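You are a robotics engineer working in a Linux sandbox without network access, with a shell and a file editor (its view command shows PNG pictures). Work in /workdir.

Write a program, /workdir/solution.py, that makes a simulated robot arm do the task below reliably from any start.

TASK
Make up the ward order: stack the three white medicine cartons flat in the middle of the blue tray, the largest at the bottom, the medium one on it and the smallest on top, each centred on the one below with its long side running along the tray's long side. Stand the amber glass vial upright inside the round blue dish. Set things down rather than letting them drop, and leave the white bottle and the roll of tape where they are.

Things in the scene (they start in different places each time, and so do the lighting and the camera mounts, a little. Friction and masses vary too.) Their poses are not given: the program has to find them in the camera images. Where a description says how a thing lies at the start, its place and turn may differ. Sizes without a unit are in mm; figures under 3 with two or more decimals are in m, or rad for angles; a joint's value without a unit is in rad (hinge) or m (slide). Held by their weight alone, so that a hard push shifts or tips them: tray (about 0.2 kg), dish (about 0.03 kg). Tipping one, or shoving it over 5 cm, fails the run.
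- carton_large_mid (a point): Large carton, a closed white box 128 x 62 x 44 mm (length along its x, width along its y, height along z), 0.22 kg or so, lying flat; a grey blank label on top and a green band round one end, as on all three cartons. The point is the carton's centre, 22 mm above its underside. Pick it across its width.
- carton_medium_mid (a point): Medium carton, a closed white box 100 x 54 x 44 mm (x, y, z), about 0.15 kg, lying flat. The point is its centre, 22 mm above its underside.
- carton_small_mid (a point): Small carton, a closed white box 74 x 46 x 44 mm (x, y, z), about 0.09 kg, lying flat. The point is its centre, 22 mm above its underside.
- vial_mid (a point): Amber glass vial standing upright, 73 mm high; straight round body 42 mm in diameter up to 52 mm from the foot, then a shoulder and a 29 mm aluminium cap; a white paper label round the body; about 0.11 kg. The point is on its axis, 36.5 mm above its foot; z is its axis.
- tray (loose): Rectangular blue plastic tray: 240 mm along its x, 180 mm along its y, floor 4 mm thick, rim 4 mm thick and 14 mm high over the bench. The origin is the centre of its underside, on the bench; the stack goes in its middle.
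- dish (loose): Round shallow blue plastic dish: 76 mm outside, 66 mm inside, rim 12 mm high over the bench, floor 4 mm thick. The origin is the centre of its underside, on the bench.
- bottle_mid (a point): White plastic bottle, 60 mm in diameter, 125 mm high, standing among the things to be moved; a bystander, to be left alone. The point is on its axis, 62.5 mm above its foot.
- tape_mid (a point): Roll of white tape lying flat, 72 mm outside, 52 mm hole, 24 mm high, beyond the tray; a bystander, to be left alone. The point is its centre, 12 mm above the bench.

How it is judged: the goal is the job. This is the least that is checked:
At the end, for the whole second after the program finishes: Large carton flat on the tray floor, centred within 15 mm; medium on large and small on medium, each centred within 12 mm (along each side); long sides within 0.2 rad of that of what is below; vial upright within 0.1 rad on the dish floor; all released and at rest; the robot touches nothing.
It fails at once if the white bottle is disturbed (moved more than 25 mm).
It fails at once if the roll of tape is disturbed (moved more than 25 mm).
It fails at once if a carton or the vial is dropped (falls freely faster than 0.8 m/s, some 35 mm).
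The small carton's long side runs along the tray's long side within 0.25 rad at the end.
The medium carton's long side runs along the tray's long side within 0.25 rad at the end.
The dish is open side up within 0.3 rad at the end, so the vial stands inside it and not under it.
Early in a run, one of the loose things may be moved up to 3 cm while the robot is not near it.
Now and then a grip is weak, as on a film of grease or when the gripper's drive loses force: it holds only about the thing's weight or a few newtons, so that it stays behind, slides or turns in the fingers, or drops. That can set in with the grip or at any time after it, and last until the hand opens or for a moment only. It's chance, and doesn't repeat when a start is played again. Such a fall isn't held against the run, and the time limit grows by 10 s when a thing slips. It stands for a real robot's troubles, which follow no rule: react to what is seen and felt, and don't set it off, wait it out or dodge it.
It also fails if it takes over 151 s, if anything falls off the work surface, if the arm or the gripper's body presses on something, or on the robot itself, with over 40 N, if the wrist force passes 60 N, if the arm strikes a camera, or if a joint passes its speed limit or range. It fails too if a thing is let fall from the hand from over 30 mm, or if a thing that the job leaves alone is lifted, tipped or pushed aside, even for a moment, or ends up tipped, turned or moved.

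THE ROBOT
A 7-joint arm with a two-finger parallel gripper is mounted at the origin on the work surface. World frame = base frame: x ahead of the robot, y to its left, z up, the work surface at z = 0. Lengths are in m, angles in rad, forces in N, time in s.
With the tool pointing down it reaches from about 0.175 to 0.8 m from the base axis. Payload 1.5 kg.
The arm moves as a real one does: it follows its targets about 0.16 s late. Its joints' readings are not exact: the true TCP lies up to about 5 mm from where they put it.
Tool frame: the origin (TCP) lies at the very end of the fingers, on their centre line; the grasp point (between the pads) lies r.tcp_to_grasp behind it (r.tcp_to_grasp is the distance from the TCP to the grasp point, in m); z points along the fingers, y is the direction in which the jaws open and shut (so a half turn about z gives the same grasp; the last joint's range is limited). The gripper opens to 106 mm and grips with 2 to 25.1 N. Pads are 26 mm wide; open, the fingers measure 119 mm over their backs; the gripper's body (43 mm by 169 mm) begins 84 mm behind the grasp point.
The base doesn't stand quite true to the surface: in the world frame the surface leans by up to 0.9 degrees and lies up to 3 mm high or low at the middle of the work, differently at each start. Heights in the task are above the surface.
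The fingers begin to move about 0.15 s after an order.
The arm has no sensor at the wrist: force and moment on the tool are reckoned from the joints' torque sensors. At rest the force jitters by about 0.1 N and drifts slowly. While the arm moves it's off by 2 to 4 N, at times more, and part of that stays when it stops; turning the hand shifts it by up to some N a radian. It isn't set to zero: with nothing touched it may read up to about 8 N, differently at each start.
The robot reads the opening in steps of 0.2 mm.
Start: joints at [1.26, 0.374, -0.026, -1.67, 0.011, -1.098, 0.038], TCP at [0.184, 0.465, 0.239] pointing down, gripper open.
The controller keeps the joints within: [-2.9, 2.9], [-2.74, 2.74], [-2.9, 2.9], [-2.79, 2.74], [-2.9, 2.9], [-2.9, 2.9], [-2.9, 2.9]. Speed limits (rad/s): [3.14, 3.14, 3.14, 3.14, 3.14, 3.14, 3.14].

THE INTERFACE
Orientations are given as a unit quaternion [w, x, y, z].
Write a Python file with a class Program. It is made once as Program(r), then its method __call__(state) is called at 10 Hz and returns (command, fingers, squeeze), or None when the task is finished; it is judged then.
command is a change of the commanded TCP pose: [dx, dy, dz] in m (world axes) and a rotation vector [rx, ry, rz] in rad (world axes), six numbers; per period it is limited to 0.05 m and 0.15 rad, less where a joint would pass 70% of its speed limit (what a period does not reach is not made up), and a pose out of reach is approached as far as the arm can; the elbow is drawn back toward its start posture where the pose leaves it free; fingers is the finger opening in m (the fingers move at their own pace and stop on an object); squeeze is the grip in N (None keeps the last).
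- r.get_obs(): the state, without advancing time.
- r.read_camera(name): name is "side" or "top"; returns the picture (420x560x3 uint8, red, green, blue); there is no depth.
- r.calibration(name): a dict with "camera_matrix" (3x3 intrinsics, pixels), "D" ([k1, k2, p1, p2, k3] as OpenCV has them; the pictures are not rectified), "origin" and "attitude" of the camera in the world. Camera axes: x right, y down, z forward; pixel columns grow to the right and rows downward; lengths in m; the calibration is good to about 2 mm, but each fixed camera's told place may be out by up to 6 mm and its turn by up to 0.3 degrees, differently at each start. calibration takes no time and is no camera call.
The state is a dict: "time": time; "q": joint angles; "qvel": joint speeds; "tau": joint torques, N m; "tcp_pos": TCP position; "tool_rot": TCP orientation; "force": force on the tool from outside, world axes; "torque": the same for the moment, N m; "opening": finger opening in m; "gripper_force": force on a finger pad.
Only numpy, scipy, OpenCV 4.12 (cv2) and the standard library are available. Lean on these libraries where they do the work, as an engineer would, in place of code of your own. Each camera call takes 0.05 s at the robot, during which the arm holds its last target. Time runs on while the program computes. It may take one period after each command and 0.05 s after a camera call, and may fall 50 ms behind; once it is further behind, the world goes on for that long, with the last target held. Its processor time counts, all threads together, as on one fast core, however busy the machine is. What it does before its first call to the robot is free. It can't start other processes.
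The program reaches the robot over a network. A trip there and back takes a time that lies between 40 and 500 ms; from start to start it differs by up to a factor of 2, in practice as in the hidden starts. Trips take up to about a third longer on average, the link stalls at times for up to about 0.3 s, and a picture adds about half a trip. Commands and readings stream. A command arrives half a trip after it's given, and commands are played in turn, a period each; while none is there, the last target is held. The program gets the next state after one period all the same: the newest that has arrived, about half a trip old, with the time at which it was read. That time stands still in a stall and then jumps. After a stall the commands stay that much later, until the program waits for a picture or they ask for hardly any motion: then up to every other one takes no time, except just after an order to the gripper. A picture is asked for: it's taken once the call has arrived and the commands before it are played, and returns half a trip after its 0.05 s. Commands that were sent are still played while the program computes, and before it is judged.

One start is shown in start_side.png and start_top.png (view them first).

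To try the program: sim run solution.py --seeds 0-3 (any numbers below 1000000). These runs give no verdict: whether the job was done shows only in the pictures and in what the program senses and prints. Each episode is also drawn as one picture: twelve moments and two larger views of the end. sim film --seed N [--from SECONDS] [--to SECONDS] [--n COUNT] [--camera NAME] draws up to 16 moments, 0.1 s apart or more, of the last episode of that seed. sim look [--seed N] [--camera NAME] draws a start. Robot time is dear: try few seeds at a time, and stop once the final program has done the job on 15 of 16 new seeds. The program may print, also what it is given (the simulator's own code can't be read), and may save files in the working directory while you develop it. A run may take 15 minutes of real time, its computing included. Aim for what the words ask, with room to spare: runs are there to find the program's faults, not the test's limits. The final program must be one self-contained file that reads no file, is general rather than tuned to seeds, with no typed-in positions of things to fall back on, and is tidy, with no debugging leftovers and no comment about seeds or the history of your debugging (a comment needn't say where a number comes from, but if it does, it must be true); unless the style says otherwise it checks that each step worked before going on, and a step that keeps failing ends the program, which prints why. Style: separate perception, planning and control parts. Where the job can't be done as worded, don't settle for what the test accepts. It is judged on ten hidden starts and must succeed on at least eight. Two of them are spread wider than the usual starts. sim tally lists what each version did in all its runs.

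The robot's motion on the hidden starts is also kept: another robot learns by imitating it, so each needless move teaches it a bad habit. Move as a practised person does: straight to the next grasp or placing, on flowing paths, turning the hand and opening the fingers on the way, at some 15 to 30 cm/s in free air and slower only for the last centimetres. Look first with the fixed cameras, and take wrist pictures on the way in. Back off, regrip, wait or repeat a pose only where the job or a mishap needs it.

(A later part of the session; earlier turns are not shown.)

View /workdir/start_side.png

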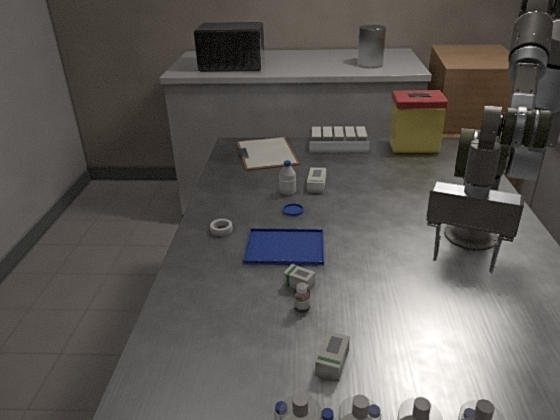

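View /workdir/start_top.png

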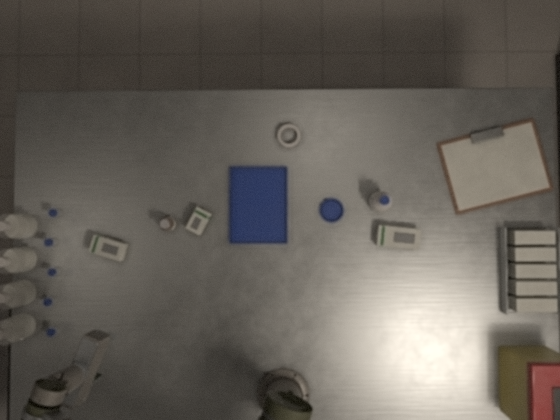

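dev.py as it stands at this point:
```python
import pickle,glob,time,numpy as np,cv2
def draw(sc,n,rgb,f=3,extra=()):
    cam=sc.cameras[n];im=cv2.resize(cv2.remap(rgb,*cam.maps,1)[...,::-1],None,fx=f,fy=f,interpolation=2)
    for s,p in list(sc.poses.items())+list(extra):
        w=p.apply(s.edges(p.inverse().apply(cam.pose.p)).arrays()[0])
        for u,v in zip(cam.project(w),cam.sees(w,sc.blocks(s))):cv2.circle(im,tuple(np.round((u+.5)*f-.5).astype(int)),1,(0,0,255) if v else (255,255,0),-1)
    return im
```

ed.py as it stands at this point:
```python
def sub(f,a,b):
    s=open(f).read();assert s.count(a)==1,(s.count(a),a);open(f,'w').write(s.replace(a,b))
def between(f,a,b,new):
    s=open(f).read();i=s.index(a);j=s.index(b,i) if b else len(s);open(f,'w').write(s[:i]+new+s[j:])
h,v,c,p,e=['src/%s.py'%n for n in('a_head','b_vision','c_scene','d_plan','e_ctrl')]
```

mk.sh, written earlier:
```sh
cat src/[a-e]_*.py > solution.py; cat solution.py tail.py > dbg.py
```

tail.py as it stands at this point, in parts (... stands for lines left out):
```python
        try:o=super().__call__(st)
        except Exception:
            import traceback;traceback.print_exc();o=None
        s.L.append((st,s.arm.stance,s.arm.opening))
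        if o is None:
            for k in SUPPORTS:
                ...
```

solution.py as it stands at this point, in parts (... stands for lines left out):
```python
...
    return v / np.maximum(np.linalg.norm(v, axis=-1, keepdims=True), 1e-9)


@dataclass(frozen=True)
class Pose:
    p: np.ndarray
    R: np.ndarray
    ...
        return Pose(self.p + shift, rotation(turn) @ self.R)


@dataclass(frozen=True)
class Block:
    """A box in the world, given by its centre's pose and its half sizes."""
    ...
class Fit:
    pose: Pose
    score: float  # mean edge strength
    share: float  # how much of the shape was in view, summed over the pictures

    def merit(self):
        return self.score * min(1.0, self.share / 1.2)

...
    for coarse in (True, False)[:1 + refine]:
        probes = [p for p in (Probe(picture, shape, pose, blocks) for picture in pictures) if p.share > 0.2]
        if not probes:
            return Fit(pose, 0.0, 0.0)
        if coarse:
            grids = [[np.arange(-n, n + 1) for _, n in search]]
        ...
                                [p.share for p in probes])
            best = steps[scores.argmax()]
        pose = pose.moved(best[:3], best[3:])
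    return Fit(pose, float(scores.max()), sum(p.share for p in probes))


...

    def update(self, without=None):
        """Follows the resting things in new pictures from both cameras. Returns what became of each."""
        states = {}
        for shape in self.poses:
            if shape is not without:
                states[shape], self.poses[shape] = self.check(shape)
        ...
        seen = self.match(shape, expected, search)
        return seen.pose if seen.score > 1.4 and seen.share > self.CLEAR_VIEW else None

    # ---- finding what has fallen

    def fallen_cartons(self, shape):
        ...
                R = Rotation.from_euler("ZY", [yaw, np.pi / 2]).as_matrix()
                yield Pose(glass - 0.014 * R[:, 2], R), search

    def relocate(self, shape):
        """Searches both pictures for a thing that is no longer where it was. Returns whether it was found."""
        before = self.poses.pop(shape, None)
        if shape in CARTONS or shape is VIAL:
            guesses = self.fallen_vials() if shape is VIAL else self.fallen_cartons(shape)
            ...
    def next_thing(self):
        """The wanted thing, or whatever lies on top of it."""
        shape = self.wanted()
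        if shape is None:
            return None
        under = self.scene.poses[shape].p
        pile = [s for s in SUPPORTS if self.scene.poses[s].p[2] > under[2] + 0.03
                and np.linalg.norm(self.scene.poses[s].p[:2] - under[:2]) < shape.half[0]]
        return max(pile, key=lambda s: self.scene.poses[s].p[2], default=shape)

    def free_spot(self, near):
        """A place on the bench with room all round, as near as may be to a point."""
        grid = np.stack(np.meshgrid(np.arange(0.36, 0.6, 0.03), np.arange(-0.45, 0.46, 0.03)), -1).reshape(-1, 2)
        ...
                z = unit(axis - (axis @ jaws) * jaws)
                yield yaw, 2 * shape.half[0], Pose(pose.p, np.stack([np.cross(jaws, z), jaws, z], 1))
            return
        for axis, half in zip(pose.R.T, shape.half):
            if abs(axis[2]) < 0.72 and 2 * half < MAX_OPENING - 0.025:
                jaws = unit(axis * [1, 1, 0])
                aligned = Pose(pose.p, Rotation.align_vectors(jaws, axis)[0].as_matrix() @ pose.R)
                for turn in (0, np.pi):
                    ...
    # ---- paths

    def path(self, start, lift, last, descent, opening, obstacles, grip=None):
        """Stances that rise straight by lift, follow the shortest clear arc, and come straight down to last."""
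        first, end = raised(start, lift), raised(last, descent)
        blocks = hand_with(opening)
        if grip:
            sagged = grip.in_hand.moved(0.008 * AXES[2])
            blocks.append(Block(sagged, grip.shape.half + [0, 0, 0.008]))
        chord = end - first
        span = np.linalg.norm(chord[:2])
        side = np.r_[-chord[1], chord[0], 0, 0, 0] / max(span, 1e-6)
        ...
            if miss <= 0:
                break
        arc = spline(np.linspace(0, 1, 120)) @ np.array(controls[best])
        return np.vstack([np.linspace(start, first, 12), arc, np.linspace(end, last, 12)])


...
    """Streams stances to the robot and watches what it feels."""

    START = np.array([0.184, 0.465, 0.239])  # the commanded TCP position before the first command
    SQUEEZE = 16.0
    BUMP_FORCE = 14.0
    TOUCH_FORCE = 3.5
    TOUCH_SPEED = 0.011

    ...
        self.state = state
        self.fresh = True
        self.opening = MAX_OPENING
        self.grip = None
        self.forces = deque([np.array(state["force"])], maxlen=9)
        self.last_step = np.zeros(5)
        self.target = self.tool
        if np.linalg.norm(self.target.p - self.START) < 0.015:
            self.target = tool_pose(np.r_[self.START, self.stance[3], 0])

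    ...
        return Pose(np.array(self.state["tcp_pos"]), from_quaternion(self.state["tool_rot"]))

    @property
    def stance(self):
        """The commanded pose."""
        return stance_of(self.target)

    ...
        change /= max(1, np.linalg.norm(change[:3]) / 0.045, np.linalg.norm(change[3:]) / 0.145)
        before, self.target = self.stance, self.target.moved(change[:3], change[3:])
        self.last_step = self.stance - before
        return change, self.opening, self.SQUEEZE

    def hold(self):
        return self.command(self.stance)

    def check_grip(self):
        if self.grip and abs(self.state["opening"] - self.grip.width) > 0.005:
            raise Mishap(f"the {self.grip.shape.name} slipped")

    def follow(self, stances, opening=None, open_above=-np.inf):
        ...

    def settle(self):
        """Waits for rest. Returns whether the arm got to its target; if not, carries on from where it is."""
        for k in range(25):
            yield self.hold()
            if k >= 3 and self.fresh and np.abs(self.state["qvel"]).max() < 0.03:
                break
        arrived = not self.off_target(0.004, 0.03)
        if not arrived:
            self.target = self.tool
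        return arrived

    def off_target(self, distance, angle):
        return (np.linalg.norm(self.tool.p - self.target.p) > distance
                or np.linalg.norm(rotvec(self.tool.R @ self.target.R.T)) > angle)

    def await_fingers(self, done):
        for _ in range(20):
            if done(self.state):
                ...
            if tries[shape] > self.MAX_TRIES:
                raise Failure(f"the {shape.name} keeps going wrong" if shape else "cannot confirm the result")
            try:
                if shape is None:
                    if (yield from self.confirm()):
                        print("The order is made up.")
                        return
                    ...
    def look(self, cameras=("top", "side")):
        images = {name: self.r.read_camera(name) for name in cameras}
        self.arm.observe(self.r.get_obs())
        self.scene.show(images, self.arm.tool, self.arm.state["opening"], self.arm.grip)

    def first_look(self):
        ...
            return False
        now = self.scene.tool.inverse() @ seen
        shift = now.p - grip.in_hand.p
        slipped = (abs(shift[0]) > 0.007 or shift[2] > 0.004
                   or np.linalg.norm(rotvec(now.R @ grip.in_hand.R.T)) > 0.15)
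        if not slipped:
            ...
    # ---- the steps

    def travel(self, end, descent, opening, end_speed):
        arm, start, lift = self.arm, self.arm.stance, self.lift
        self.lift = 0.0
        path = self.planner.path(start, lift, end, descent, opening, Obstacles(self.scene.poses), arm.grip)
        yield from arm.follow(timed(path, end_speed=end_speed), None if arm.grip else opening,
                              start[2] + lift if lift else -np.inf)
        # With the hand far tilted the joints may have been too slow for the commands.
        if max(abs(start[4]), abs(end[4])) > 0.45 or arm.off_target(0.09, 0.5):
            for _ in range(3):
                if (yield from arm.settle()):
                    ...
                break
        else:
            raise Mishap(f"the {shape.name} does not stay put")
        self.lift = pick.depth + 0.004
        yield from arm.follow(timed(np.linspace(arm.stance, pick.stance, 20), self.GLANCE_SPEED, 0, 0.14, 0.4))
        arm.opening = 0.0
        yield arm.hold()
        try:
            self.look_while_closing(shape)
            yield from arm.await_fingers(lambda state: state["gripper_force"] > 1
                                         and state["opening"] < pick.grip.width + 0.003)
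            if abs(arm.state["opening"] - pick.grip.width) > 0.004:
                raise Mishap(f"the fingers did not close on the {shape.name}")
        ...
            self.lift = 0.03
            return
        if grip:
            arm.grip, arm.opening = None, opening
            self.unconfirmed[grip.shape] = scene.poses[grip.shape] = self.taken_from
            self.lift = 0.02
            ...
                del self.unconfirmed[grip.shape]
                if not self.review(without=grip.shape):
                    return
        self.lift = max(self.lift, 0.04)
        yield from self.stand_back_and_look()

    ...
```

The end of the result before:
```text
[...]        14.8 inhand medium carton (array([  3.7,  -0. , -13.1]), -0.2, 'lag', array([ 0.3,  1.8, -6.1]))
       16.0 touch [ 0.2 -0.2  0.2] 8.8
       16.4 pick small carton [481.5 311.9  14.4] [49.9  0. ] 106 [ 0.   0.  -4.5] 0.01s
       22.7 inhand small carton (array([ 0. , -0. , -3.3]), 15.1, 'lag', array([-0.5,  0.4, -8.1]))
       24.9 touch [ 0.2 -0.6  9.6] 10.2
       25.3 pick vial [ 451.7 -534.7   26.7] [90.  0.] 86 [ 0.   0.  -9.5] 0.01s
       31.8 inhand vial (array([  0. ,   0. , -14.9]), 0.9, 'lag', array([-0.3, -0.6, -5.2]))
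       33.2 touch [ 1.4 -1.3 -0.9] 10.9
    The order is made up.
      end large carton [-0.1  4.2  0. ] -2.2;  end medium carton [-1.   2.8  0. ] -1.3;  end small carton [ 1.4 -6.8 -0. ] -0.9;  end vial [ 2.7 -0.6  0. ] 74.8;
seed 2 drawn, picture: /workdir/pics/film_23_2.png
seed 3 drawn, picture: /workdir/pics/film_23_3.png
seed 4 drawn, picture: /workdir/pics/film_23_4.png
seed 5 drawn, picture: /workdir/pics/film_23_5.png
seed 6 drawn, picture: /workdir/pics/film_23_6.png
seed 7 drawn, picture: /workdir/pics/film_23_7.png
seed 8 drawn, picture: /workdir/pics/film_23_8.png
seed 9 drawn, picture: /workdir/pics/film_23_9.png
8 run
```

```bash
cd /workdir; cat > rep.py <<'E'
exec(open('solution.py').read())
from dev import *
np.set_printoptions(precision=1,suppress=True,linewidth=200)
SH={s.name:s for s in (*CARTONS,VIAL,TRAY,DISH,BOTTLE,TAPE)}
def load(id): return pickle.load(open(f'runs/{id}.pkl','rb'))
def scene(cal,i,err=None):
    sc=Scene(cal);sc.survey.errors=i['err']
    for c,e in zip(sc.cameras.values(),i['err'][:12].reshape(2,6)):c.pose=c.told.moved(e[:3],e[3:])
    sc.poses={SH[k]:Pose(*p) for k,p in i['poses'].items()};sc.best_scores={s:2. for s in SH.values()}
    g=i['grip'] and Grip(SH[i['grip'][0]],0,Pose(*i['grip'][1:]),False)
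    sc.show(i['im'],Pose(*i['tool']),i['op'],g);return sc
E
cat > t4.py <<'E'
exec(open('rep.py').read())
class Pr(Carton):
    def edges(s,eye):
        e=super().edges(eye);e.rows=[r for r in e.rows if r[0,13]];return e
for id in (43280,74917,25381,75800,15344,27247,75551,39057):
    cal,L,I=load(id);done=set()
    for i in I[1:]:
        if len(i['im'])<2 or i['grip']:continue
        sc=scene(cal,i)
        for k,s in enumerate(CARTONS):
            p=sc.poses.get(s)
            if s in done or np.linalg.norm(p.p[:2]-sc.poses[TRAY].p[:2])>.03:continue
            done.add(s);pr=Pr('',2*s.half);o=''
            for sh in(s,pr):
              for cams in (['top'],['side'],['top','side']):
                f=fit([sc.pictures[n] for n in cams],sh,p,on_bench(s,p,.012),sc.blocks(s));o+='%-14s %.1f '%((f.pose.p-p.p)[:2]*1e3,f.score)
              o+=' | '
            print(id,k,o)
cal,L,I=load(15344)
for st,c,o in L[18:75]:print('%.2f'%st['time'],st['tcp_pos']*1e3,st['force'],'%.1f %.1f'%(st['opening']*1e3,st['gripper_force']),o)
cal,L,I=load(27247)
for st,c,o in L[::4]:
  if 26<st['time']<54:print('%.2f'%st['time'],c*[1e3,1e3,1e3,57.3,57.3],(st['tcp_pos']-c[:3])*1e3,np.degrees(st['q']).round())
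E
python3 t4.py
```

View /workdir/pics/film_23_7.png

```text
43280 0 [-0.3  3.6]    2.9 [0.3 5.4]      2.7 [0.  3.7]      2.8  | [-0.7  1.9]    2.5 [0.  6.1]      2.7 [-0.4  3.3]    2.5  | 
43280 1 [1.6 2.2]      2.1 [0.6 1.3]      2.2 [1.1 2. ]      2.1  | [ 0.3 -0.4]    2.5 [0.9 4.6]      2.6 [0.7 1.6]      2.5  | 
43280 2 [-2.3 -0.4]    2.0 [-3.1  2.2]    2.1 [-2.3  0.3]    2.0  | [-1.8 -1.2]    2.0 [-1.7  4.7]    2.6 [-1.7  1.6]    2.2  | 
74917 0 [-2.8 -2.5]    2.9 [-2.5 -1.2]    2.8 [-2.5 -2.3]    2.9  | [-2.8 -2.2]    2.3 [-3.1 -0.9]    2.6 [-3.1 -1.8]    2.4  | 
74917 1 [-2.5 -0.3]    2.5 [-0.8 -1.6]    2.4 [-1.9 -0.3]    2.5  | [-2.3 -0.3]    2.4 [-1.2 -3.6]    2.1 [-1.9 -0.3]    2.3  | 
74917 2 [0.3 0.3]      2.1 [0.  1.4]      2.4 [0.  0.7]      2.3  | [ 0.  -0.3]    2.3 [-0.6  0.9]    2.6 [-0.3  0. ]    2.4  | 
25381 0 [-3.7  0.7]    2.8 [-4.6  0. ]    2.8 [-4.   0.6]    2.8  | [-3.7  1.3]    2.4 [-3.3  1.6]    2.7 [-3.7  1.3]    2.5  | 
25381 1 [-0.7 -1. ]    2.4 [-1.4 -2.1]    2.6 [-0.7  0. ]    2.5  | [-0.7  0.3]    2.3 [-0.7 -0.4]    2.6 [-0.7  0. ]    2.5  | 
25381 2 [1.2 1.6]      2.3 [ 0.3 -0.4]    2.5 [0.3 1.5]      2.4  | [0.9 0.3]      2.4 [ 0.3 -0.9]    2.7 [0.7 0. ]      2.5  | 
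75800 0 [0.9 2. ]      2.9 [0. 0.]        0.0 [0.9 2. ]      2.9  | [0.9 1.4]      2.4 [0. 0.]        0.0 [0.9 1.4]      2.4  | 
75800 1 [-1.6  1.4]    2.1 [-1.2  1.1]    2.4 [-1.5  1.4]    2.2  | [-1.5 -0.3]    2.4 [-0.9  0.3]    2.6 [-1.3  0. ]    2.5  | 
75800 2 [ 0.3 -1.1]    2.2 [0. 0.]        0.0 [ 0.3 -1.1]    2.2  | [-0.9 -1.2]    2.4 [0. 0.]        0.0 [-0.9 -1.2]    2.4  | 
15344 0 [ 2.3 -2.1]    2.7 [ 1.6 -1.6]    2.9 [ 1.6 -2. ]    2.8  | [ 2.8 -1.7]    2.2 [2.5 0.7]      2.6 [ 2.8 -1.5]    2.3  | 
15344 1 [-0.9 -1.1]    2.2 [-1.  -0.7]    2.6 [-0.9 -0.9]    2.4  | [-0.4 -0.3]    2.2 [-0.3 -0.3]    2.6 [-0.3 -0.3]    2.4  | 
15344 2 [-0.7 -8.7]    1.8 [-0.3 -6.7]    2.7 [-0.3 -8. ]    2.2  | [ 0.  -6.8]    2.2 [ 0.  -7.4]    2.6 [ 0.  -7.1]    2.4  | 
27247 0 [-2.5 -0.4]    2.9 [0. 0.]        0.0 [-2.5 -0.4]    2.9  | [-2.5 -0.3]    2.3 [0. 0.]        0.0 [-2.5 -0.3]    2.3  | 
27247 1 [-0.3 -0.3]    2.5 [-0.3  0. ]    2.6 [-0.3  0. ]    2.6  | [-0.7 -0.3]    2.4 [-0.3  0.3]    2.6 [-0.4  0. ]    2.5  | 
27247 2 [ 0.3 -0.6]    1.7 [ 1.8 -0.7]    1.8 [ 0.9 -1.2]    1.8  | [ 2.2 -4. ]    0.1 [2.1 0.7]      0.9 [2.5 0.7]      0.5  | 
75551 0 [-0.6  0.7]    2.9 [0. 0.]        0.0 [-0.6  0.7]    2.9  | [-1.3  0.4]    2.3 [0. 0.]        0.0 [-1.3  0.4]    2.3  | 
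75551 1 [-0.3  1.9]    2.6 [ 0. -1.]      2.3 [-0.3  0.8]    2.5  | [0.3 0.9]      2.4 [0.3 1.3]      2.4 [0.3 0.9]      2.4  | 
75551 2 [-0.6 -2.1]    2.5 [-0.7  0. ]    2.4 [-0.6 -2.5]    2.4  | [-0.7 -1.4]    2.3 [-0.4 -2.1]    2.4 [-0.7 -1.7]    2.3  | 
39057 0 [0.7 3.1]      3.0 [1.7 1.3]      2.9 [0.9 3.4]      2.9  | [0.7 3. ]      2.5 [ 2.5 -2.1]    2.9 [1.4 2.9]      2.6  | 
39057 1 [-1.1  1.2]    2.6 [-1.5 -1.2]    2.4 [-1.7  1.7]    2.5  | [-1.5  0.3]    2.5 [-0.7 -0.3]    2.7 [-1.  0.]      2.6  | 
39057 2 [ 1.9 -5.9]    2.3 [ 1.2 -3.4]    2.6 [ 1.7 -4.8]    2.4  | [ 1.5 -4.7]    2.4 [ 2.1 -3.4]    2.8 [ 1.7 -4.3]    2.6  | 
2.23 [427.6 498.9 119.4] [0.5 1.1 0.3] 106.0 0.0 0.106
2.69 [464.7 505.1  65.9] [1.7 1.1 0.6] 106.0 0.0 0.106
2.78 [466.4 506.8  65.4] [1.3 0.2 1.3] 106.0 0.0 0.106
2.89 [466.3 506.5  57.5] [1.9 0.3 0.9] 106.0 0.0 0.106
2.99 [465.6 505.7  46.1] [2.1 0.1 1.4] 106.0 0.0 0.106
3.09 [465.3 505.2  35.4] [ 1.8  0.1 -0.2] 106.0 0.0 0.106
3.19 [465.4 504.9  27.6] [2.  0.3 0.6] 106.0 0.0 0.0
3.29 [465.6 505.   23.3] [ 2.4 -0.   0.4] 106.0 0.0 0.0
3.79 [465.8 505.1  20.5] [ 2.2 -0.7  0.8] 62.0 16.0 0.0
3.88 [465.8 505.2  20.5] [ 2.4 -0.8  0.6] 62.0 5.5 0.0
3.99 [465.7 505.1  20.2] [ 2.7  0.1 -0.8] 62.0 5.2 0.0
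4.08 [464.6 504.8  22.6] [ 2.3  0.4 -0.6] 62.0 5.2 0.0
4.19 [464.1 504.4  33.6] [ 1.9  0.8 -1.3] 62.0 5.2 0.0
4.29 [464.8 504.5  47.6] [ 1.   0.8 -0.2] 61.8 5.2 0.0
4.38 [465.  503.   59.6] [ 1.3  1.  -0.5] 29.2 0.0 0.0
4.47 [461.5 495.1  68.3] [ 1.5 -0.4 -0.7] 4.6 0.0 0.0
4.59 [455.6 481.1  77.8] [ 0.5 -0.6  1.5] 0.5 0.0 0.0
4.68 [452.9 473.2  82.5] [ 0.7 -0.2  0.5] 0.5 0.0 0.0
4.78 [450.4 468.7  83.9] [ 0.3 -0.4  0.6] 0.5 0.0 0.0
4.89 [449.6 466.8  83.5] [ 0.6  0.7 -0. ] 0.5 0.0 0.0
4.99 [449.2 466.6  83.1] [ 0.3  0.5 -0.1] 0.5 0.0 0.0
5.09 [448.9 466.7  83. ] [0.1 0.5 0.1] 0.5 0.0 0.0
5.18 [449.  466.6  83.1] [ 0.3  0.4 -0.1] 0.5 0.0 0.0
5.28 [449.  466.6  83.2] [0.2 0.2 0.1] 0.5 0.0 0.0
5.38 [449.  466.7  83.3] [0.  0.5 0.2] 0.5 0.0 0.0
5.49 [449.  466.6  83.3] [0.2 0.5 0.2] 0.5 0.0 0.000528
6.42 [449.  466.7  83.3] [0.3 0.5 0. ] 0.5 0.0 0.000528
6.51 [448.9 466.7  83.6] [ 0.4  0.8 -0.2] 0.5 0.0 0.106
6.62 [447.8 465.5  87.3] [ 0.6 -0.2 -1.2] 0.5 0.0 0.106
6.72 [448.5 466.   96.3] [ 2.2  0.9 -0.3] 0.5 0.0 0.106
6.82 [450.  467.6 105.2] [1.4 0.9 0.1] 11.1 0.0 0.106
6.92 [451.5 471.  108.6] [0.7 0.3 0.5] 31.9 0.0 0.106
7.03 [454.8 478.6 104.7] [0.3 0.3 1.9] 56.0 0.0 0.106
7.12 [458.6 487.6  94.5] [ 0.6 -0.5  1.1] 78.1 0.0 0.106
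7.22 [462.  495.6  84.7] [ 1.1 -0.3  1.3] 98.2 0.0 0.106
7.47 [464.5 502.8  65.1] [1.3 0.1 0.2] 106.0 0.0 0.106
7.58 [466.2 504.6  64.3] [ 1.9 -0.3  1.5] 106.0 0.0 0.106
7.67 [466.8 505.8  57.6] [2.2 1.  1.3] 106.0 0.0 0.106
7.78 [465.5 505.5  46.3] [1.8 0.4 0.2] 106.0 0.0 0.106
7.88 [464.5 505.1  35.2] [0.8 1.5 0.9] 106.0 0.0 0.106
7.97 [464.6 504.8  28. ] [0.8 0.8 1.4] 106.0 0.0 0.0
8.07 [465.  504.5  23.1] [0.7 0.3 1.1] 106.0 0.0 0.0
8.53 [465.5 504.3  20.6] [0.6 0.  1.7] 62.1 15.8 0.0
8.62 [465.5 504.5  20.6] [0.7 0.4 1.9] 62.0 12.9 0.0
8.72 [465.6 504.6  20.5] [1.  0.9 1.5] 62.0 10.7 0.0
8.82 [463.9 503.5  22.2] [ 0.7  0.8 -1.5] 62.0 10.6 0.0
8.93 [463.2 503.2  32.5] [ 0.9  0.5 -1.4] 62.0 10.6 0.0
9.03 [464.7 503.3  47.1] [ 1.7  1.3 -0.5] 61.8 10.6 0.0
9.12 [465.1 502.7  59.1] [ 2.4  0.7 -0.3] 29.9 0.0 0.0
9.22 [461.  496.2  67.5] [ 1.5 -0.3 -0.6] 4.6 0.0 0.0
9.32 [455.9 483.4  75.7] [ 1.2 -0.7  0.2] 0.5 0.0 0.0
9.43 [452.5 472.9  82.2] [ 2.  -1.3  0.4] 0.5 0.0 0.0
9.53 [449.9 468.5  83.5] [ 1.6 -0.9  1.1] 0.5 0.0 0.0
9.63 [449.  467.   83.1] [ 2.2 -0.3  0.6] 0.5 0.0 0.0
9.72 [448.8 466.4  82.8] [2.  0.1 0.7] 0.5 0.0 0.000528
10.84 [448.8 466.1  83.1] [1.8 0.5 0.6] 0.5 0.0 0.000528
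10.94 [448.7 466.1  83.4] [1.4 0.3 0.4] 0.5 0.0 0.106
27.32 [285.3 -81.6 217.7  23.9   1.1] [-5.9  2.   1.8] [  -5.   -0.   -6. -126.   -0.  -54.  -37.]
27.73 [330.5 -97.7 201.2   9.3   8.8] [-38.2  12.9  13.2] [  -4.    3.   -6. -124.   -1.  -55.  -31.]
28.13 [ 382.7 -116.3  182.2   -7.6   17.8] [-40.2  14.6  13.5] [  -5.   16.   -6. -113.   -2.  -61.  -16.]
28.53 [ 435.  -134.9  163.2  -24.5   26.7] [-40.   15.1  11.8] [-10.  30.  -5. -98.   1. -73.  -4.]
28.93 [ 487.2 -153.5  144.1  -41.5   35.6] [-41.2  15.9  10.4] [-16.  42.  -2. -82.   6. -85.   7.]
29.33 [ 539.2 -172.1  123.1  -58.3   44.5] [-40.3  15.8  10. ] [-24.  53.   2. -65.  12. -97.  21.]
29.73 [ 573.3 -184.2   82.7  -69.3   50.4] [-24.7   9.7  25.5] [ -31.   63.    9.  -51.   18. -105.   35.]
30.12 [ 573.6 -184.3   72.7  -69.4   50.4] [-1.5  1.2 -0.3] [ -35.   68.   13.  -46.   20. -105.   42.]
30.52 [ 573.6 -184.3   72.7  -69.4   50.4] [ 0.8 -0.2 -0.6] [ -36.   68.   16.  -46.   18. -104.   43.]
30.93 [ 573.6 -184.3   72.7  -69.4   50.4] [ 0.5 -0.4 -0.5] [ -37.   68.   18.  -47.   17. -104.   44.]
31.33 [ 573.6 -184.3   72.7  -69.4   50.4] [ 0.4 -0.3 -0.5] [ -38.   68.   20.  -48.   16. -104.   44.]
31.72 [ 573.6 -184.3   72.7  -69.4   50.4] [ 0.4 -0.3 -0.5] [ -39.   67.   22.  -48.   15. -103.   45.]
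32.13 [ 573.6 -184.3   72.7  -69.4   50.4] [ 0.4 -0.3 -0.5] [ -39.   67.   23.  -49.   14. -103.   45.]
32.68 [ 573.6 -184.3   53.8  -69.4   50.4] [ 0.4 -0.4 18.4] [ -40.   67.   24.  -49.   13. -103.   46.]
33.09 [ 573.6 -184.3   28.3  -69.4   50.4] [-0.5  0.3 14.2] [ -40.   70.   25.  -49.   11. -101.   45.]
33.84 [ 573.6 -184.3   41.5  -69.4   50.4] [  0.6  -0.4 -13.3] [ -40.   71.   25.  -49.   11. -100.   45.]
34.25 [ 573.5 -181.5   71.4  -70.3   46.8] [  1.2  -3.8 -19.3] [ -40.   69.   26.  -49.   11. -101.   46.]
34.65 [ 572.9 -170.    76.7  -73.6   32.1] [  1.  -10.2  -3.8] [-39.  62.  23. -57.  11. -94.  46.]
35.05 [ 572.3 -158.1   77.3  -77.1   16.7] [ 1.5 -9.   0.6] [-34.  52.  16. -71.  10. -77.  49.]
35.45 [ 571.6 -146.1   77.7  -80.6    1.4] [ 1.  -8.3  0.8] [-24.  44.   9. -83.   7. -61.  57.]
35.83 [ 571.  -134.2   78.2  -84.1  -14. ] [ 0.6 -8.2  0.4] [-11.  41.  -1. -90.  -0. -49.  70.]
36.24 [ 570.4 -122.2   77.6  -87.7  -29.3] [ 0.7 -7.   1.2] [  7.  44. -14. -93. -10. -42.  89.]
36.64 [ 570.  -114.3   64.2  -90.   -39.5] [-0.4 -1.8 10. ] [ 22.  52. -25. -93. -17. -42. 107.]
37.04 [ 570.  -114.2   46.5  -90.   -39.6] [0.2 2.9 9.9] [ 27.  59. -29. -91. -21. -43. 117.]
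37.45 [ 570.  -114.2   46.5  -90.   -39.6] [ 0.6 -0.2 -0.7] [ 27.  60. -28. -92. -23. -42. 118.]
37.85 [ 570.  -114.2   46.5  -90.   -39.6] [ 0.6 -0.2 -0.5] [ 26.  59. -27. -92. -24. -42. 119.]
38.24 [ 570.  -114.2   46.5  -90.   -39.6] [ 0.5 -0.3 -0.5] [ 26.  59. -27. -92. -25. -42. 120.]
38.64 [ 570.  -114.2   46.5  -90.   -39.6] [ 0.5 -0.3 -0.5] [ 26.  59. -26. -92. -26. -42. 121.]
39.22 [ 570.  -114.2   39.4  -90.   -39.6] [ 0.5 -0.3  6.4] [ 25.  59. -25. -92. -26. -42. 121.]
39.61 [ 570.  -114.2   35.   -90.   -39.6] [ 0.5 -0.3  3.3] [ 25.  59. -25. -93. -27. -42. 122.]
40.02 [ 570.  -114.2   30.6  -90.   -39.6] [ 0.5 -0.3  3. ] [ 25.  59. -24. -93. -28. -42. 123.]
40.42 [ 570.  -114.2   32.5  -90.   -39.6] [ 1.2 -1.6 -0.6] [ 25.  60. -24. -93. -28. -42. 124.]
41.04 [ 570.  -114.2   45.8  -90.   -39.6] [  0.4  -0.1 -14.2] [ 24.  59. -24. -93. -29. -42. 124.]
41.45 [ 570.  -114.3   87.1  -90.   -38.5] [  0.2  -0.3 -29. ] [ 24.  56. -23. -93. -29. -44. 122.]
41.85 [ 570.  -115.8   91.5  -90.   -25.8] [ 0.9  1.8 -4.7] [ 22.  52. -21. -93. -28. -46. 119.]
42.26 [ 570.  -117.6   95.   -90.   -10.2] [-0.4 -0.7 -3. ] [ 10.  44. -12. -94. -20. -46. 106.]
42.65 [ 570.  -119.4   98.4  -90.     5.4] [-2.6 -1.5 -3.6] [ -5.  39.  -1. -93.  -9. -48.  91.]
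43.04 [ 570.  -121.2  101.9  -90.    21. ] [-2.6 -2.1 -2.8] [-19.  38.   8. -90.   2. -54.  76.]
43.36 [ 570.  -123.   105.3  -90.    36.5] [-2.7 -1.9 -4. ] [-29.  41.  15. -87.  11. -60.  67.]
43.85 [ 570.  -124.7  108.5  -90.    52.1] [ 1.   4.9 -3.6] [-37.  45.  20. -83.  17. -68.  61.]
44.25 [ 570.  -126.   108.7  -90.    62.8] [-0.2  0.8 -2.9] [-44.  51.  25. -77.  23. -77.  56.]
44.65 [ 570.  -126.   103.2  -90.    63. ] [-0.5 -1.5  3.1] [-49.  59.  29. -72.  27. -86.  54.]
45.22 [ 570. -126.   82.  -90.   63.] [ 0.6 -0.2 20.9] [-50.  61.  30. -71.  28. -87.  54.]
45.60 [ 570.  -126.    40.9  -90.    63. ] [ 0.5 -0.7 30.4] [-50.  64.  30. -70.  27. -86.  52.]
46.38 [ 570.  -126.    42.3  -90.    63. ] [ 0.6 -0.4 -4.1] [-50.  67.  30. -69.  25. -84.  51.]
46.98 [ 569.7 -125.4   97.3  -89.8   62.8] [  0.4  -0.8 -47.9] [-50.  66.  30. -70.  26. -85.  52.]
47.38 [ 557.7 -100.4  128.7  -81.4   53.4] [ 10.5 -23.7 -23.6] [-50.  60.  30. -71.  27. -87.  54.]
47.77 [541.2 -66.1 140.7 -69.8  40.5] [ 13.9 -26.1  -8.4] [-43.  52.  29. -74.  20. -86.  54.]
48.17 [524.6 -31.7 150.2 -58.1  27.5] [ 14.  -27.1  -7.1] [-35.  45.  26. -80.  13. -82.  51.]
48.58 [508.1   2.8 159.6 -46.5  14.5] [ 13.9 -26.   -6.6] [-25.  37.  23. -88.   7. -74.  49.]
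48.98 [491.5  37.2 169.1 -34.9   1.5] [ 12.9 -25.1  -6.3] [-15.  29.  19. -97.   0. -64.  47.]
49.38 [475.   71.6 178.1 -23.3 -11.4] [ 12.7 -26.4  -6. ] [  -3.   21.   15. -107.   -7.  -52.   48.]
49.78 [459.  105.  176.3 -12.  -24. ] [ 12.1 -26.3   4.6] [  10.   15.    9. -119.  -19.  -37.   54.]
50.18 [455.2 112.9 140.   -9.3 -27. ] [ 3.5 -5.3 34.7] [  29.   15.   -6. -129.  -42.  -19.   73.]
50.58 [455.2 112.9 140.   -9.3 -27. ] [-1.3  1.6  2.2] [  43.   23.  -22. -131.  -51.   -8.   84.]
50.98 [455.2 112.9 140.   -9.3 -27. ] [ 0.3 -0.2 -0.1] [  45.   24.  -24. -130.  -46.   -7.   79.]
51.37 [455.2 112.9 140.   -9.3 -27. ] [ 0.4 -0.3 -0.5] [  46.   25.  -25. -129.  -40.   -7.   74.]
51.78 [455.2 112.9 140.   -9.3 -27. ] [ 0.5 -0.1 -0.5] [  48.   26.  -27. -129.  -35.   -7.   69.]
52.17 [455.2 112.9 140.   -9.3 -27. ] [ 0.4 -0.3 -0.5] [  49.   26.  -27. -128.  -30.   -7.   64.]
52.58 [455.2 112.9 140.   -9.3 -27. ] [ 0.4 -0.3 -0.5] [  49.   27.  -28. -127.  -26.   -7.   61.]
53.14 [454.8 113.  128.3  -9.3 -27. ] [ 0.9 -0.4 10.4] [  50.   27.  -29. -127.  -22.   -7.   57.]
53.55 [454.7 113.  123.4  -9.3 -27. ] [ 0.7 -0.1  3.1] [  51.   29.  -30. -127.  -18.   -5.   54.]
53.95 [454.7 113.  119.   -9.3 -27. ] [-0.  -0.5  2.7] [  51.   30.  -30. -127.  -15.   -4.   51.]
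```

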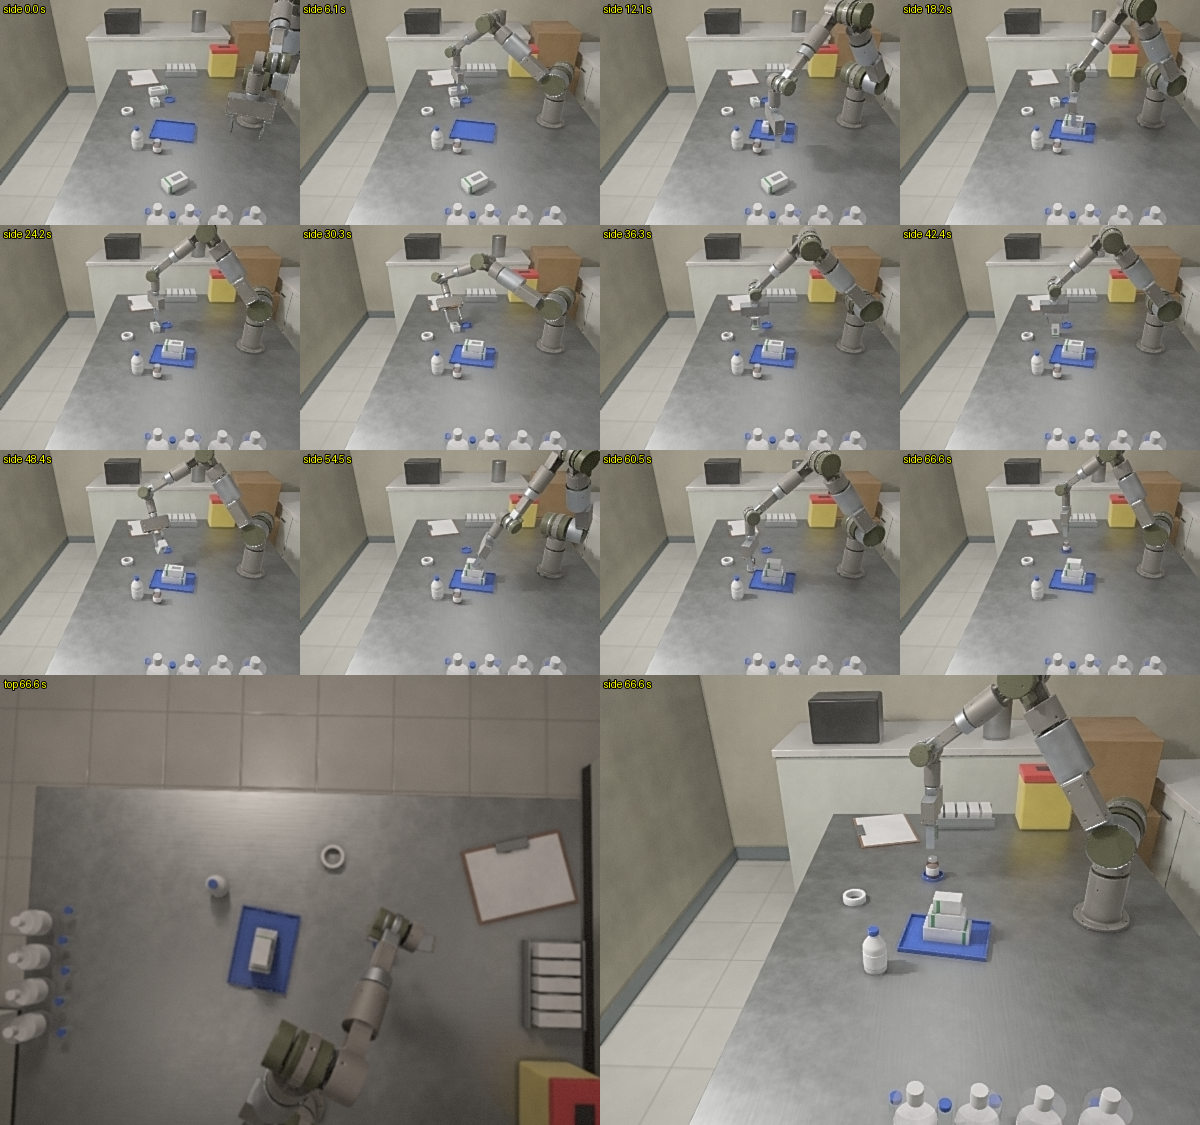

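```bash
cd /workdir; python3 - <<'E'
from ed import *
between(v,'    def merit(self)','def fit(','''    count: int  # edge points in view

    def merit(self):
        """The evidence in all, for choosing between poses that show different edges."""
        return (self.score - 0.8) * self.count


''')
sub(v,'summed over the pictures\n\n','summed over the pictures\n')
sub(v,'Fit(pose, 0.0, 0.0)','Fit(pose, 0.0, 0.0, 0)')
sub(v,'sum(p.share for p in probes))','sum(p.share for p in probes), sum(p.count for p in probes))')
between(c,'        states = {}\n','    # ---- finding what has','''        states = {without: "hidden"}
        for shape in sorted(self.poses, key=lambda s: -self.poses[s].p[2]):
            # Too little shows of a carton under another: it is taken to lie still if that one does.
            above = [states[s] for s in self.pile_on(shape) if shape in CARTONS]
            if above and above[0] in ("still", "hidden"):
                states[shape] = above[0]
            elif shape is not without:
                states[shape], self.poses[shape] = self.check(shape)
        return states

    def pile_on(self, shape):
        """The things that lie on top of a thing, the uppermost first."""
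        under = self.poses[shape].p
        pile = [s for s, pose in self.poses.items() if s in (*CARTONS, VIAL) and pose.p[2] > under[2] + 0.03
                and np.linalg.norm(pose.p[:2] - under[:2]) < shape.half[0]]
        return sorted(pile, key=lambda s: -self.poses[s].p[2])

    def sight_in_hand(self, shape):
        """Where the held thing is, if it shows: it can only slide and turn between the pads."""
        expected = self.held[shape]
        across, jaws, along = self.tool.R.T
        if abs(unit(self.cameras["side"].pose.p - expected.p) @ jaws) < 0.5:
            return None
        near = self.match(shape, expected, shifting(across, 0.004) + shifting(along, 0.004))
        wide = self.match(shape, expected, shifting(across, 0.016) + shifting(along, 0.028) + turning(jaws, 0.54))
        seen = wide if wide.score > 1.12 * near.score else near
        return seen.pose if seen.score > 1.4 and seen.share > self.CLEAR_VIEW else None

''')
sub(c,'''    def relocate(self, shape):
        """Searches both pictures for a thing that is no longer where it was. Returns whether it was found."""
''','''    def recognise(self, shape, pose):
        """Whether a thing clearly rests at or near a pose; if so it is noted there."""
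        seen = self.match(shape, pose, on_bench(shape, pose, 0.008))
        if seen.score < 0.85 * self.best_scores[shape] or seen.share < 0.8:
            return False
        self.poses[shape] = seen.pose
        return True

    def relocate(self, shape):
        """Searches both pictures for a thing that is no longer where it was. Returns whether it was found."""
''')
between(p,'        if shape is None:\n            return None\n        under','    def free_spot','''        return shape and (self.scene.pile_on(shape) or [shape])[0]

''')
sub(p,'''        for axis, half in zip(pose.R.T, shape.half):
            if abs(axis[2]) < 0.72 and 2 * half < MAX_OPENING - 0.025:
''','''        flat = abs(pose.R[2, 1]) < 0.6
        for axis, half in zip(pose.R.T, shape.half) if not flat else [(pose.R[:, 1], shape.half[1])]:
            if abs(axis[2]) < 0.82 and 2 * half < MAX_OPENING - 0.025:
''')
sub(p,'''        first, end = raised(start, lift), raised(last, descent)
        blocks = hand_with(opening)
''','''        blocks = hand_with(opening)
        while not grip and lift < 0.12 and obstacles.clearance(raised(start, lift), blocks)[0] < 0.006:
            lift += 0.01
        first, end = raised(start, lift), raised(last, descent)
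''')
sub(p,'''come straight down to last."""''','''come straight down to last.

        The lift is made higher if the fingers need that to open; it is returned too.
        """''')
sub(p,'np.linspace(end, last, 12)])','np.linspace(end, last, 12)]), lift')
sub(e,'''        arm, start, lift = self.arm, self.arm.stance, self.lift
        self.lift = 0.0
        path = self.planner.path(start, lift, end, descent, opening, Obstacles(self.scene.poses), arm.grip)
''','''        arm, start = self.arm, self.arm.stance
        path, lift = self.planner.path(start, self.lift, end, descent, opening, Obstacles(self.scene.poses), arm.grip)
        self.lift = 0.0
''')
sub(e,'''        for k in range(25):
            yield self.hold()
            if k >= 3 and self.fresh and np.abs(self.state["qvel"]).max() < 0.03:
                break
''','''        for k in range(25):
            before = self.tool
            yield self.hold()
            if k >= 2 and self.fresh and close(before, self.tool, 0.0015, 0.006):
                break
''')
sub(e,'arrived = not self.off_target(0.004, 0.03)','arrived = close(self.tool, self.target, 0.005, 0.04)')
between(e,'    def off_target','    def await_fingers','')
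sub(e,'arm.off_target(0.09, 0.5)','not close(arm.tool, arm.target, 0.12, 0.7)')
sub(h,'@dataclass(frozen=True)\nclass Block','''def close(a, b, distance, angle):
    return np.linalg.norm(a.p - b.p) <= distance and np.linalg.norm(rotvec(a.R @ b.R.T)) <= angle


@dataclass(frozen=True)
class Block''')
sub(e,'''        self.scene.show(images, self.arm.tool, self.arm.state["opening"], self.arm.grip)''','''        self.scene.show(images, self.arm.tool_in_picture, self.arm.state["opening"], self.arm.grip)''')
sub(e,'''    @property
    def stance(self):''','''    @property
    def tool_in_picture(self):
        """The pose when the last picture was taken: the arm, closing in on its target, was then further from it."""
        tool = self.tool
        behind = tool.p - self.target.p
        return tool.moved(1.3 * behind) if 0.003 < np.linalg.norm(behind) < 0.02 and self.moving else tool

    @property
    def stance(self):''')
sub(e,'if 0.003 < np.linalg.norm(behind) < 0.02 and self.moving else tool','if self.last_step.any() else tool')
sub(e,'''        return self.command(self.stance)
''','''        self.last_step = np.zeros(5)
        return np.zeros(6), self.opening, self.squeeze
''')
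sub(e,'return change, self.opening, self.SQUEEZE','return change, self.opening, self.squeeze')
sub(e,'    SQUEEZE = 16.0\n','    SQUEEZE = 16.0\n    FULL_SQUEEZE = 25.0\n')
sub(e,'        self.grip = None\n        self.forces','        self.squeeze = self.SQUEEZE\n        self.grip = None\n        self.forces')
sub(e,'''        if self.grip and abs(self.state["opening"] - self.grip.width) > 0.005:
''','''        """Tightens a grip that goes slack, and notices when the held thing has slipped."""
        if self.grip and self.state["gripper_force"] < 0.6 * self.SQUEEZE:
            self.squeeze = self.FULL_SQUEEZE
        if self.grip and abs(self.state["opening"] - self.grip.width) > 0.005:
''')
sub(e,'        arm.opening = 0.0\n','        arm.opening, arm.squeeze = 0.0, arm.SQUEEZE\n')
sub(e,'state["gripper_force"] > 1\n','state["gripper_force"] > 0.7 * arm.SQUEEZE\n')
sub(e,'''            yield from arm.await_fingers(lambda state: state["gripper_force"] > 0.7 * arm.SQUEEZE
                                         and state["opening"] < pick.grip.width + 0.003)
''','''            yield from arm.await_fingers(lambda state: state["opening"] < pick.grip.width + 0.001)
''')
sub(e,'''        self.lift = pick.depth + 0.004
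''','''        yield from arm.await_fingers(lambda state: state["opening"] > pick.opening - 0.008)
        self.lift = pick.depth + 0.004
''')
sub(e,'shift[2] > 0.004','shift[2] > 0.005')
between(e,'            arm.grip, arm.opening = None, opening','        self.lift = max(self.lift, 0.04)','''            shape, last_held = grip.shape, arm.tool @ grip.in_hand
            arm.grip, arm.opening, self.lift = None, opening, 0.0
            self.unconfirmed[shape] = scene.poses[shape] = self.taken_from
            self.look()
            under_hand = Pose(self.planner.goal(shape).p, Pose.level(0, last_held.yaw).R)
            if scene.recognise(shape, self.taken_from) or scene.recognise(shape, under_hand) or scene.relocate(shape):
                del self.unconfirmed[shape]
                if not self.review(without=shape):
                    return
''')
sub(e,'under_hand = Pose(self.planner.goal(shape).p, Pose.level(0, last_held.yaw).R)','at_goal = Pose.level(self.planner.goal(shape).p, last_held.yaw)')
sub(e,'shape, under_hand)','shape, at_goal)')
t='tail.py'
sub(t,"        s.L.append(","""        if s.arm.grip and st['gripper_force']<14 or s.arm.grip and s.arm.squeeze>20 and abs(st['gripper_force']-s.L[-1][0]['gripper_force'])>.5:s.ev('  grip %.1f %.1f z%.0f'%(st['gripper_force'],st['opening']*1e3,st['tcp_pos'][2]*1e3))
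        s.L.append(""")
E
sh mk.sh; cat > t5.py <<'E'
exec(open('rep.py').read())
for id in (27247,43280,15344,39057):
  cal,L,I=load(id)
  for i in I[1:]:
    if len(i['im'])<2 or (id!=27247 and i is not I[2]):continue
    for s in (*CARTONS,VIAL):
        sc=scene(cal,i)
        if s not in sc.poses:continue
        p=sc.poses[s];t=time.process_time();ok=sc.relocate(s);q=sc.poses[s]
        print(id,'%.0f'%i['t'],s.name,ok,(q.p-p.p)*1e3,p.R[2]*100,q.R[2]*100,'%.1f'%(time.process_time()-t))
E
python3 t5.py
```

```text
27247 6 large carton False [0. 0. 0.] [  0.   0. 100.] [  0.   0. 100.] 0.4
27247 6 medium carton True [-0.2 -0.   0. ] [  0.   0. 100.] [  0.   0. 100.] 1.4
27247 6 small carton True [-0.   0.   0.2] [  0.   0. 100.] [ -0.   0. 100.] 0.6
27247 6 vial True [0.1 0.9 1.8] [  0.   0. 100.] [  0.   0. 100.] 0.8
27247 14 large carton False [0. 0. 0.] [  0.   0. 100.] [  0.   0. 100.] 0.8
27247 14 medium carton False [0. 0. 0.] [  0.   0. 100.] [  0.   0. 100.] 0.4
27247 14 small carton True [-0.1  0.3  0.6] [  0.   0. 100.] [ -0.  -0. 100.] 0.4
27247 14 vial True [-0.3  2.5  3.6] [  0.   0. 100.] [  0.   0. 100.] 0.5
27247 22 large carton False [0. 0. 0.] [  0.   0. 100.] [  0.   0. 100.] 0.0
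27247 22 medium carton True [-0.2 -0.5 -0.1] [  0.   0. 100.] [  0.  -0. 100.] 1.2
27247 22 small carton False [0. 0. 0.] [  0.   0. 100.] [  0.   0. 100.] 0.0
27247 22 vial True [0.5 1.3 2.2] [  0.   0. 100.] [  0.   0. 100.] 0.9
27247 24 large carton False [0. 0. 0.] [  0.   0. 100.] [  0.   0. 100.] 0.0
27247 24 medium carton True [-0.1 -0.5 -0.3] [  0.   0. 100.] [  0.  -0. 100.] 1.2
27247 24 small carton False [0. 0. 0.] [  0.   0. 100.] [  0.   0. 100.] 0.0
27247 24 vial True [0.1 1.7 2.4] [  0.   0. 100.] [  0.   0. 100.] 0.7
27247 26 large carton False [0. 0. 0.] [  0.   0. 100.] [  0.   0. 100.] 0.4
27247 26 medium carton True [-0.3  2.6 -0.1] [  0.   0. 100.] [-4.9  8.3 99.5] 1.3
27247 26 small carton True [-1.1  0.3  0.2] [  0.   0. 100.] [ -0.   0. 100.] 0.7
27247 26 vial True [-0.   1.9  1.9] [  0.   0. 100.] [  0.   0. 100.] 0.5
27247 34 large carton False [0. 0. 0.] [  0.   0. 100.] [  0.   0. 100.] 0.4
27247 34 medium carton True [-0.1 -0.5 -0.2] [  0.   0. 100.] [  0.  -0. 100.] 1.4
27247 34 small carton True [-0.6 -0.6 -0.4] [  -0.   -0. -100.] [ -0. 100.  -0.] 0.8
27247 34 vial True [-0.   1.2  1.9] [  0.   0. 100.] [  0.   0. 100.] 0.7
27247 46 large carton False [0. 0. 0.] [  0.   0. 100.] [  0.   0. 100.] 0.7
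27247 46 medium carton True [ 0.1 -0.3 -0.2] [  0.   0. 100.] [  0.  -0. 100.] 1.5
27247 46 small carton True [ 1.4 -4.6 -0.3] [-100.    0.    0.] [-100.   -0.   -0.] 0.6
27247 46 vial True [-0.   1.8  2.3] [  0.   0. 100.] [  0.   0. 100.] 0.7
27247 59 large carton False [0. 0. 0.] [  0.   0. 100.] [  0.   0. 100.] 0.2
27247 59 medium carton False [0. 0. 0.] [  0.   0. 100.] [  0.   0. 100.] 0.1
27247 59 small carton False [0. 0. 0.] [  0.   0. 100.] [  0.   0. 100.] 0.1
27247 59 vial True [ 201.  -384.8  -22.1] [  0.   0. 100.] [-98.6  -3.5  16.3] 0.4
27247 65 large carton False [0. 0. 0.] [  0.   0. 100.] [  0.   0. 100.] 0.0
27247 65 medium carton False [0. 0. 0.] [  0.   0. 100.] [  0.   0. 100.] 0.0
27247 65 small carton False [0. 0. 0.] [  0.   0. 100.] [  0.   0. 100.] 0.0
27247 65 vial False [0. 0. 0.] [  0.   0. 100.] [  0.   0. 100.] 0.6
43280 4 large carton False [0. 0. 0.] [  0.   0. 100.] [  0.   0. 100.] 0.6
43280 4 medium carton False [0. 0. 0.] [  0.   0. 100.] [  0.   0. 100.] 1.0
43280 4 small carton False [0. 0. 0.] [  0.   0. 100.] [  0.   0. 100.] 0.7
43280 4 vial True [102.5 348.1 -20.2] [  0.   0. 100.] [21.1  3.4 97.7] 0.9
15344 4 large carton True [-0.1  1.2  0.1] [  0.   0. 100.] [  0.   0. 100.] 0.7
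15344 4 medium carton True [ 1.9 -0.7 -0.7] [  0.   0. 100.] [ -0.  -0. 100.] 1.7
15344 4 small carton False [0. 0. 0.] [  0.   0. 100.] [  0.   0. 100.] 0.8
15344 4 vial True [-0.4 -2.1 -0.1] [  0.   0. 100.] [ -0.  -0. 100.] 0.4
39057 4 large carton True [-0.4  1.5  0.7] [  0.   0. 100.] [  1.   19.9 -98. ] 0.9
39057 4 medium carton True [-2.3 -1.  -5.7] [  0.   0. 100.] [ 0.3 98.6 16.6] 0.7
39057 4 small carton True [-0.8 -2.6 -0.4] [  0.   0. 100.] [ 2.2 -7.8 99.7] 0.7
39057 4 vial True [371.4 582.3 -27.2] [  0.   0. 100.] [  0.   0. 100.] 1.0
```

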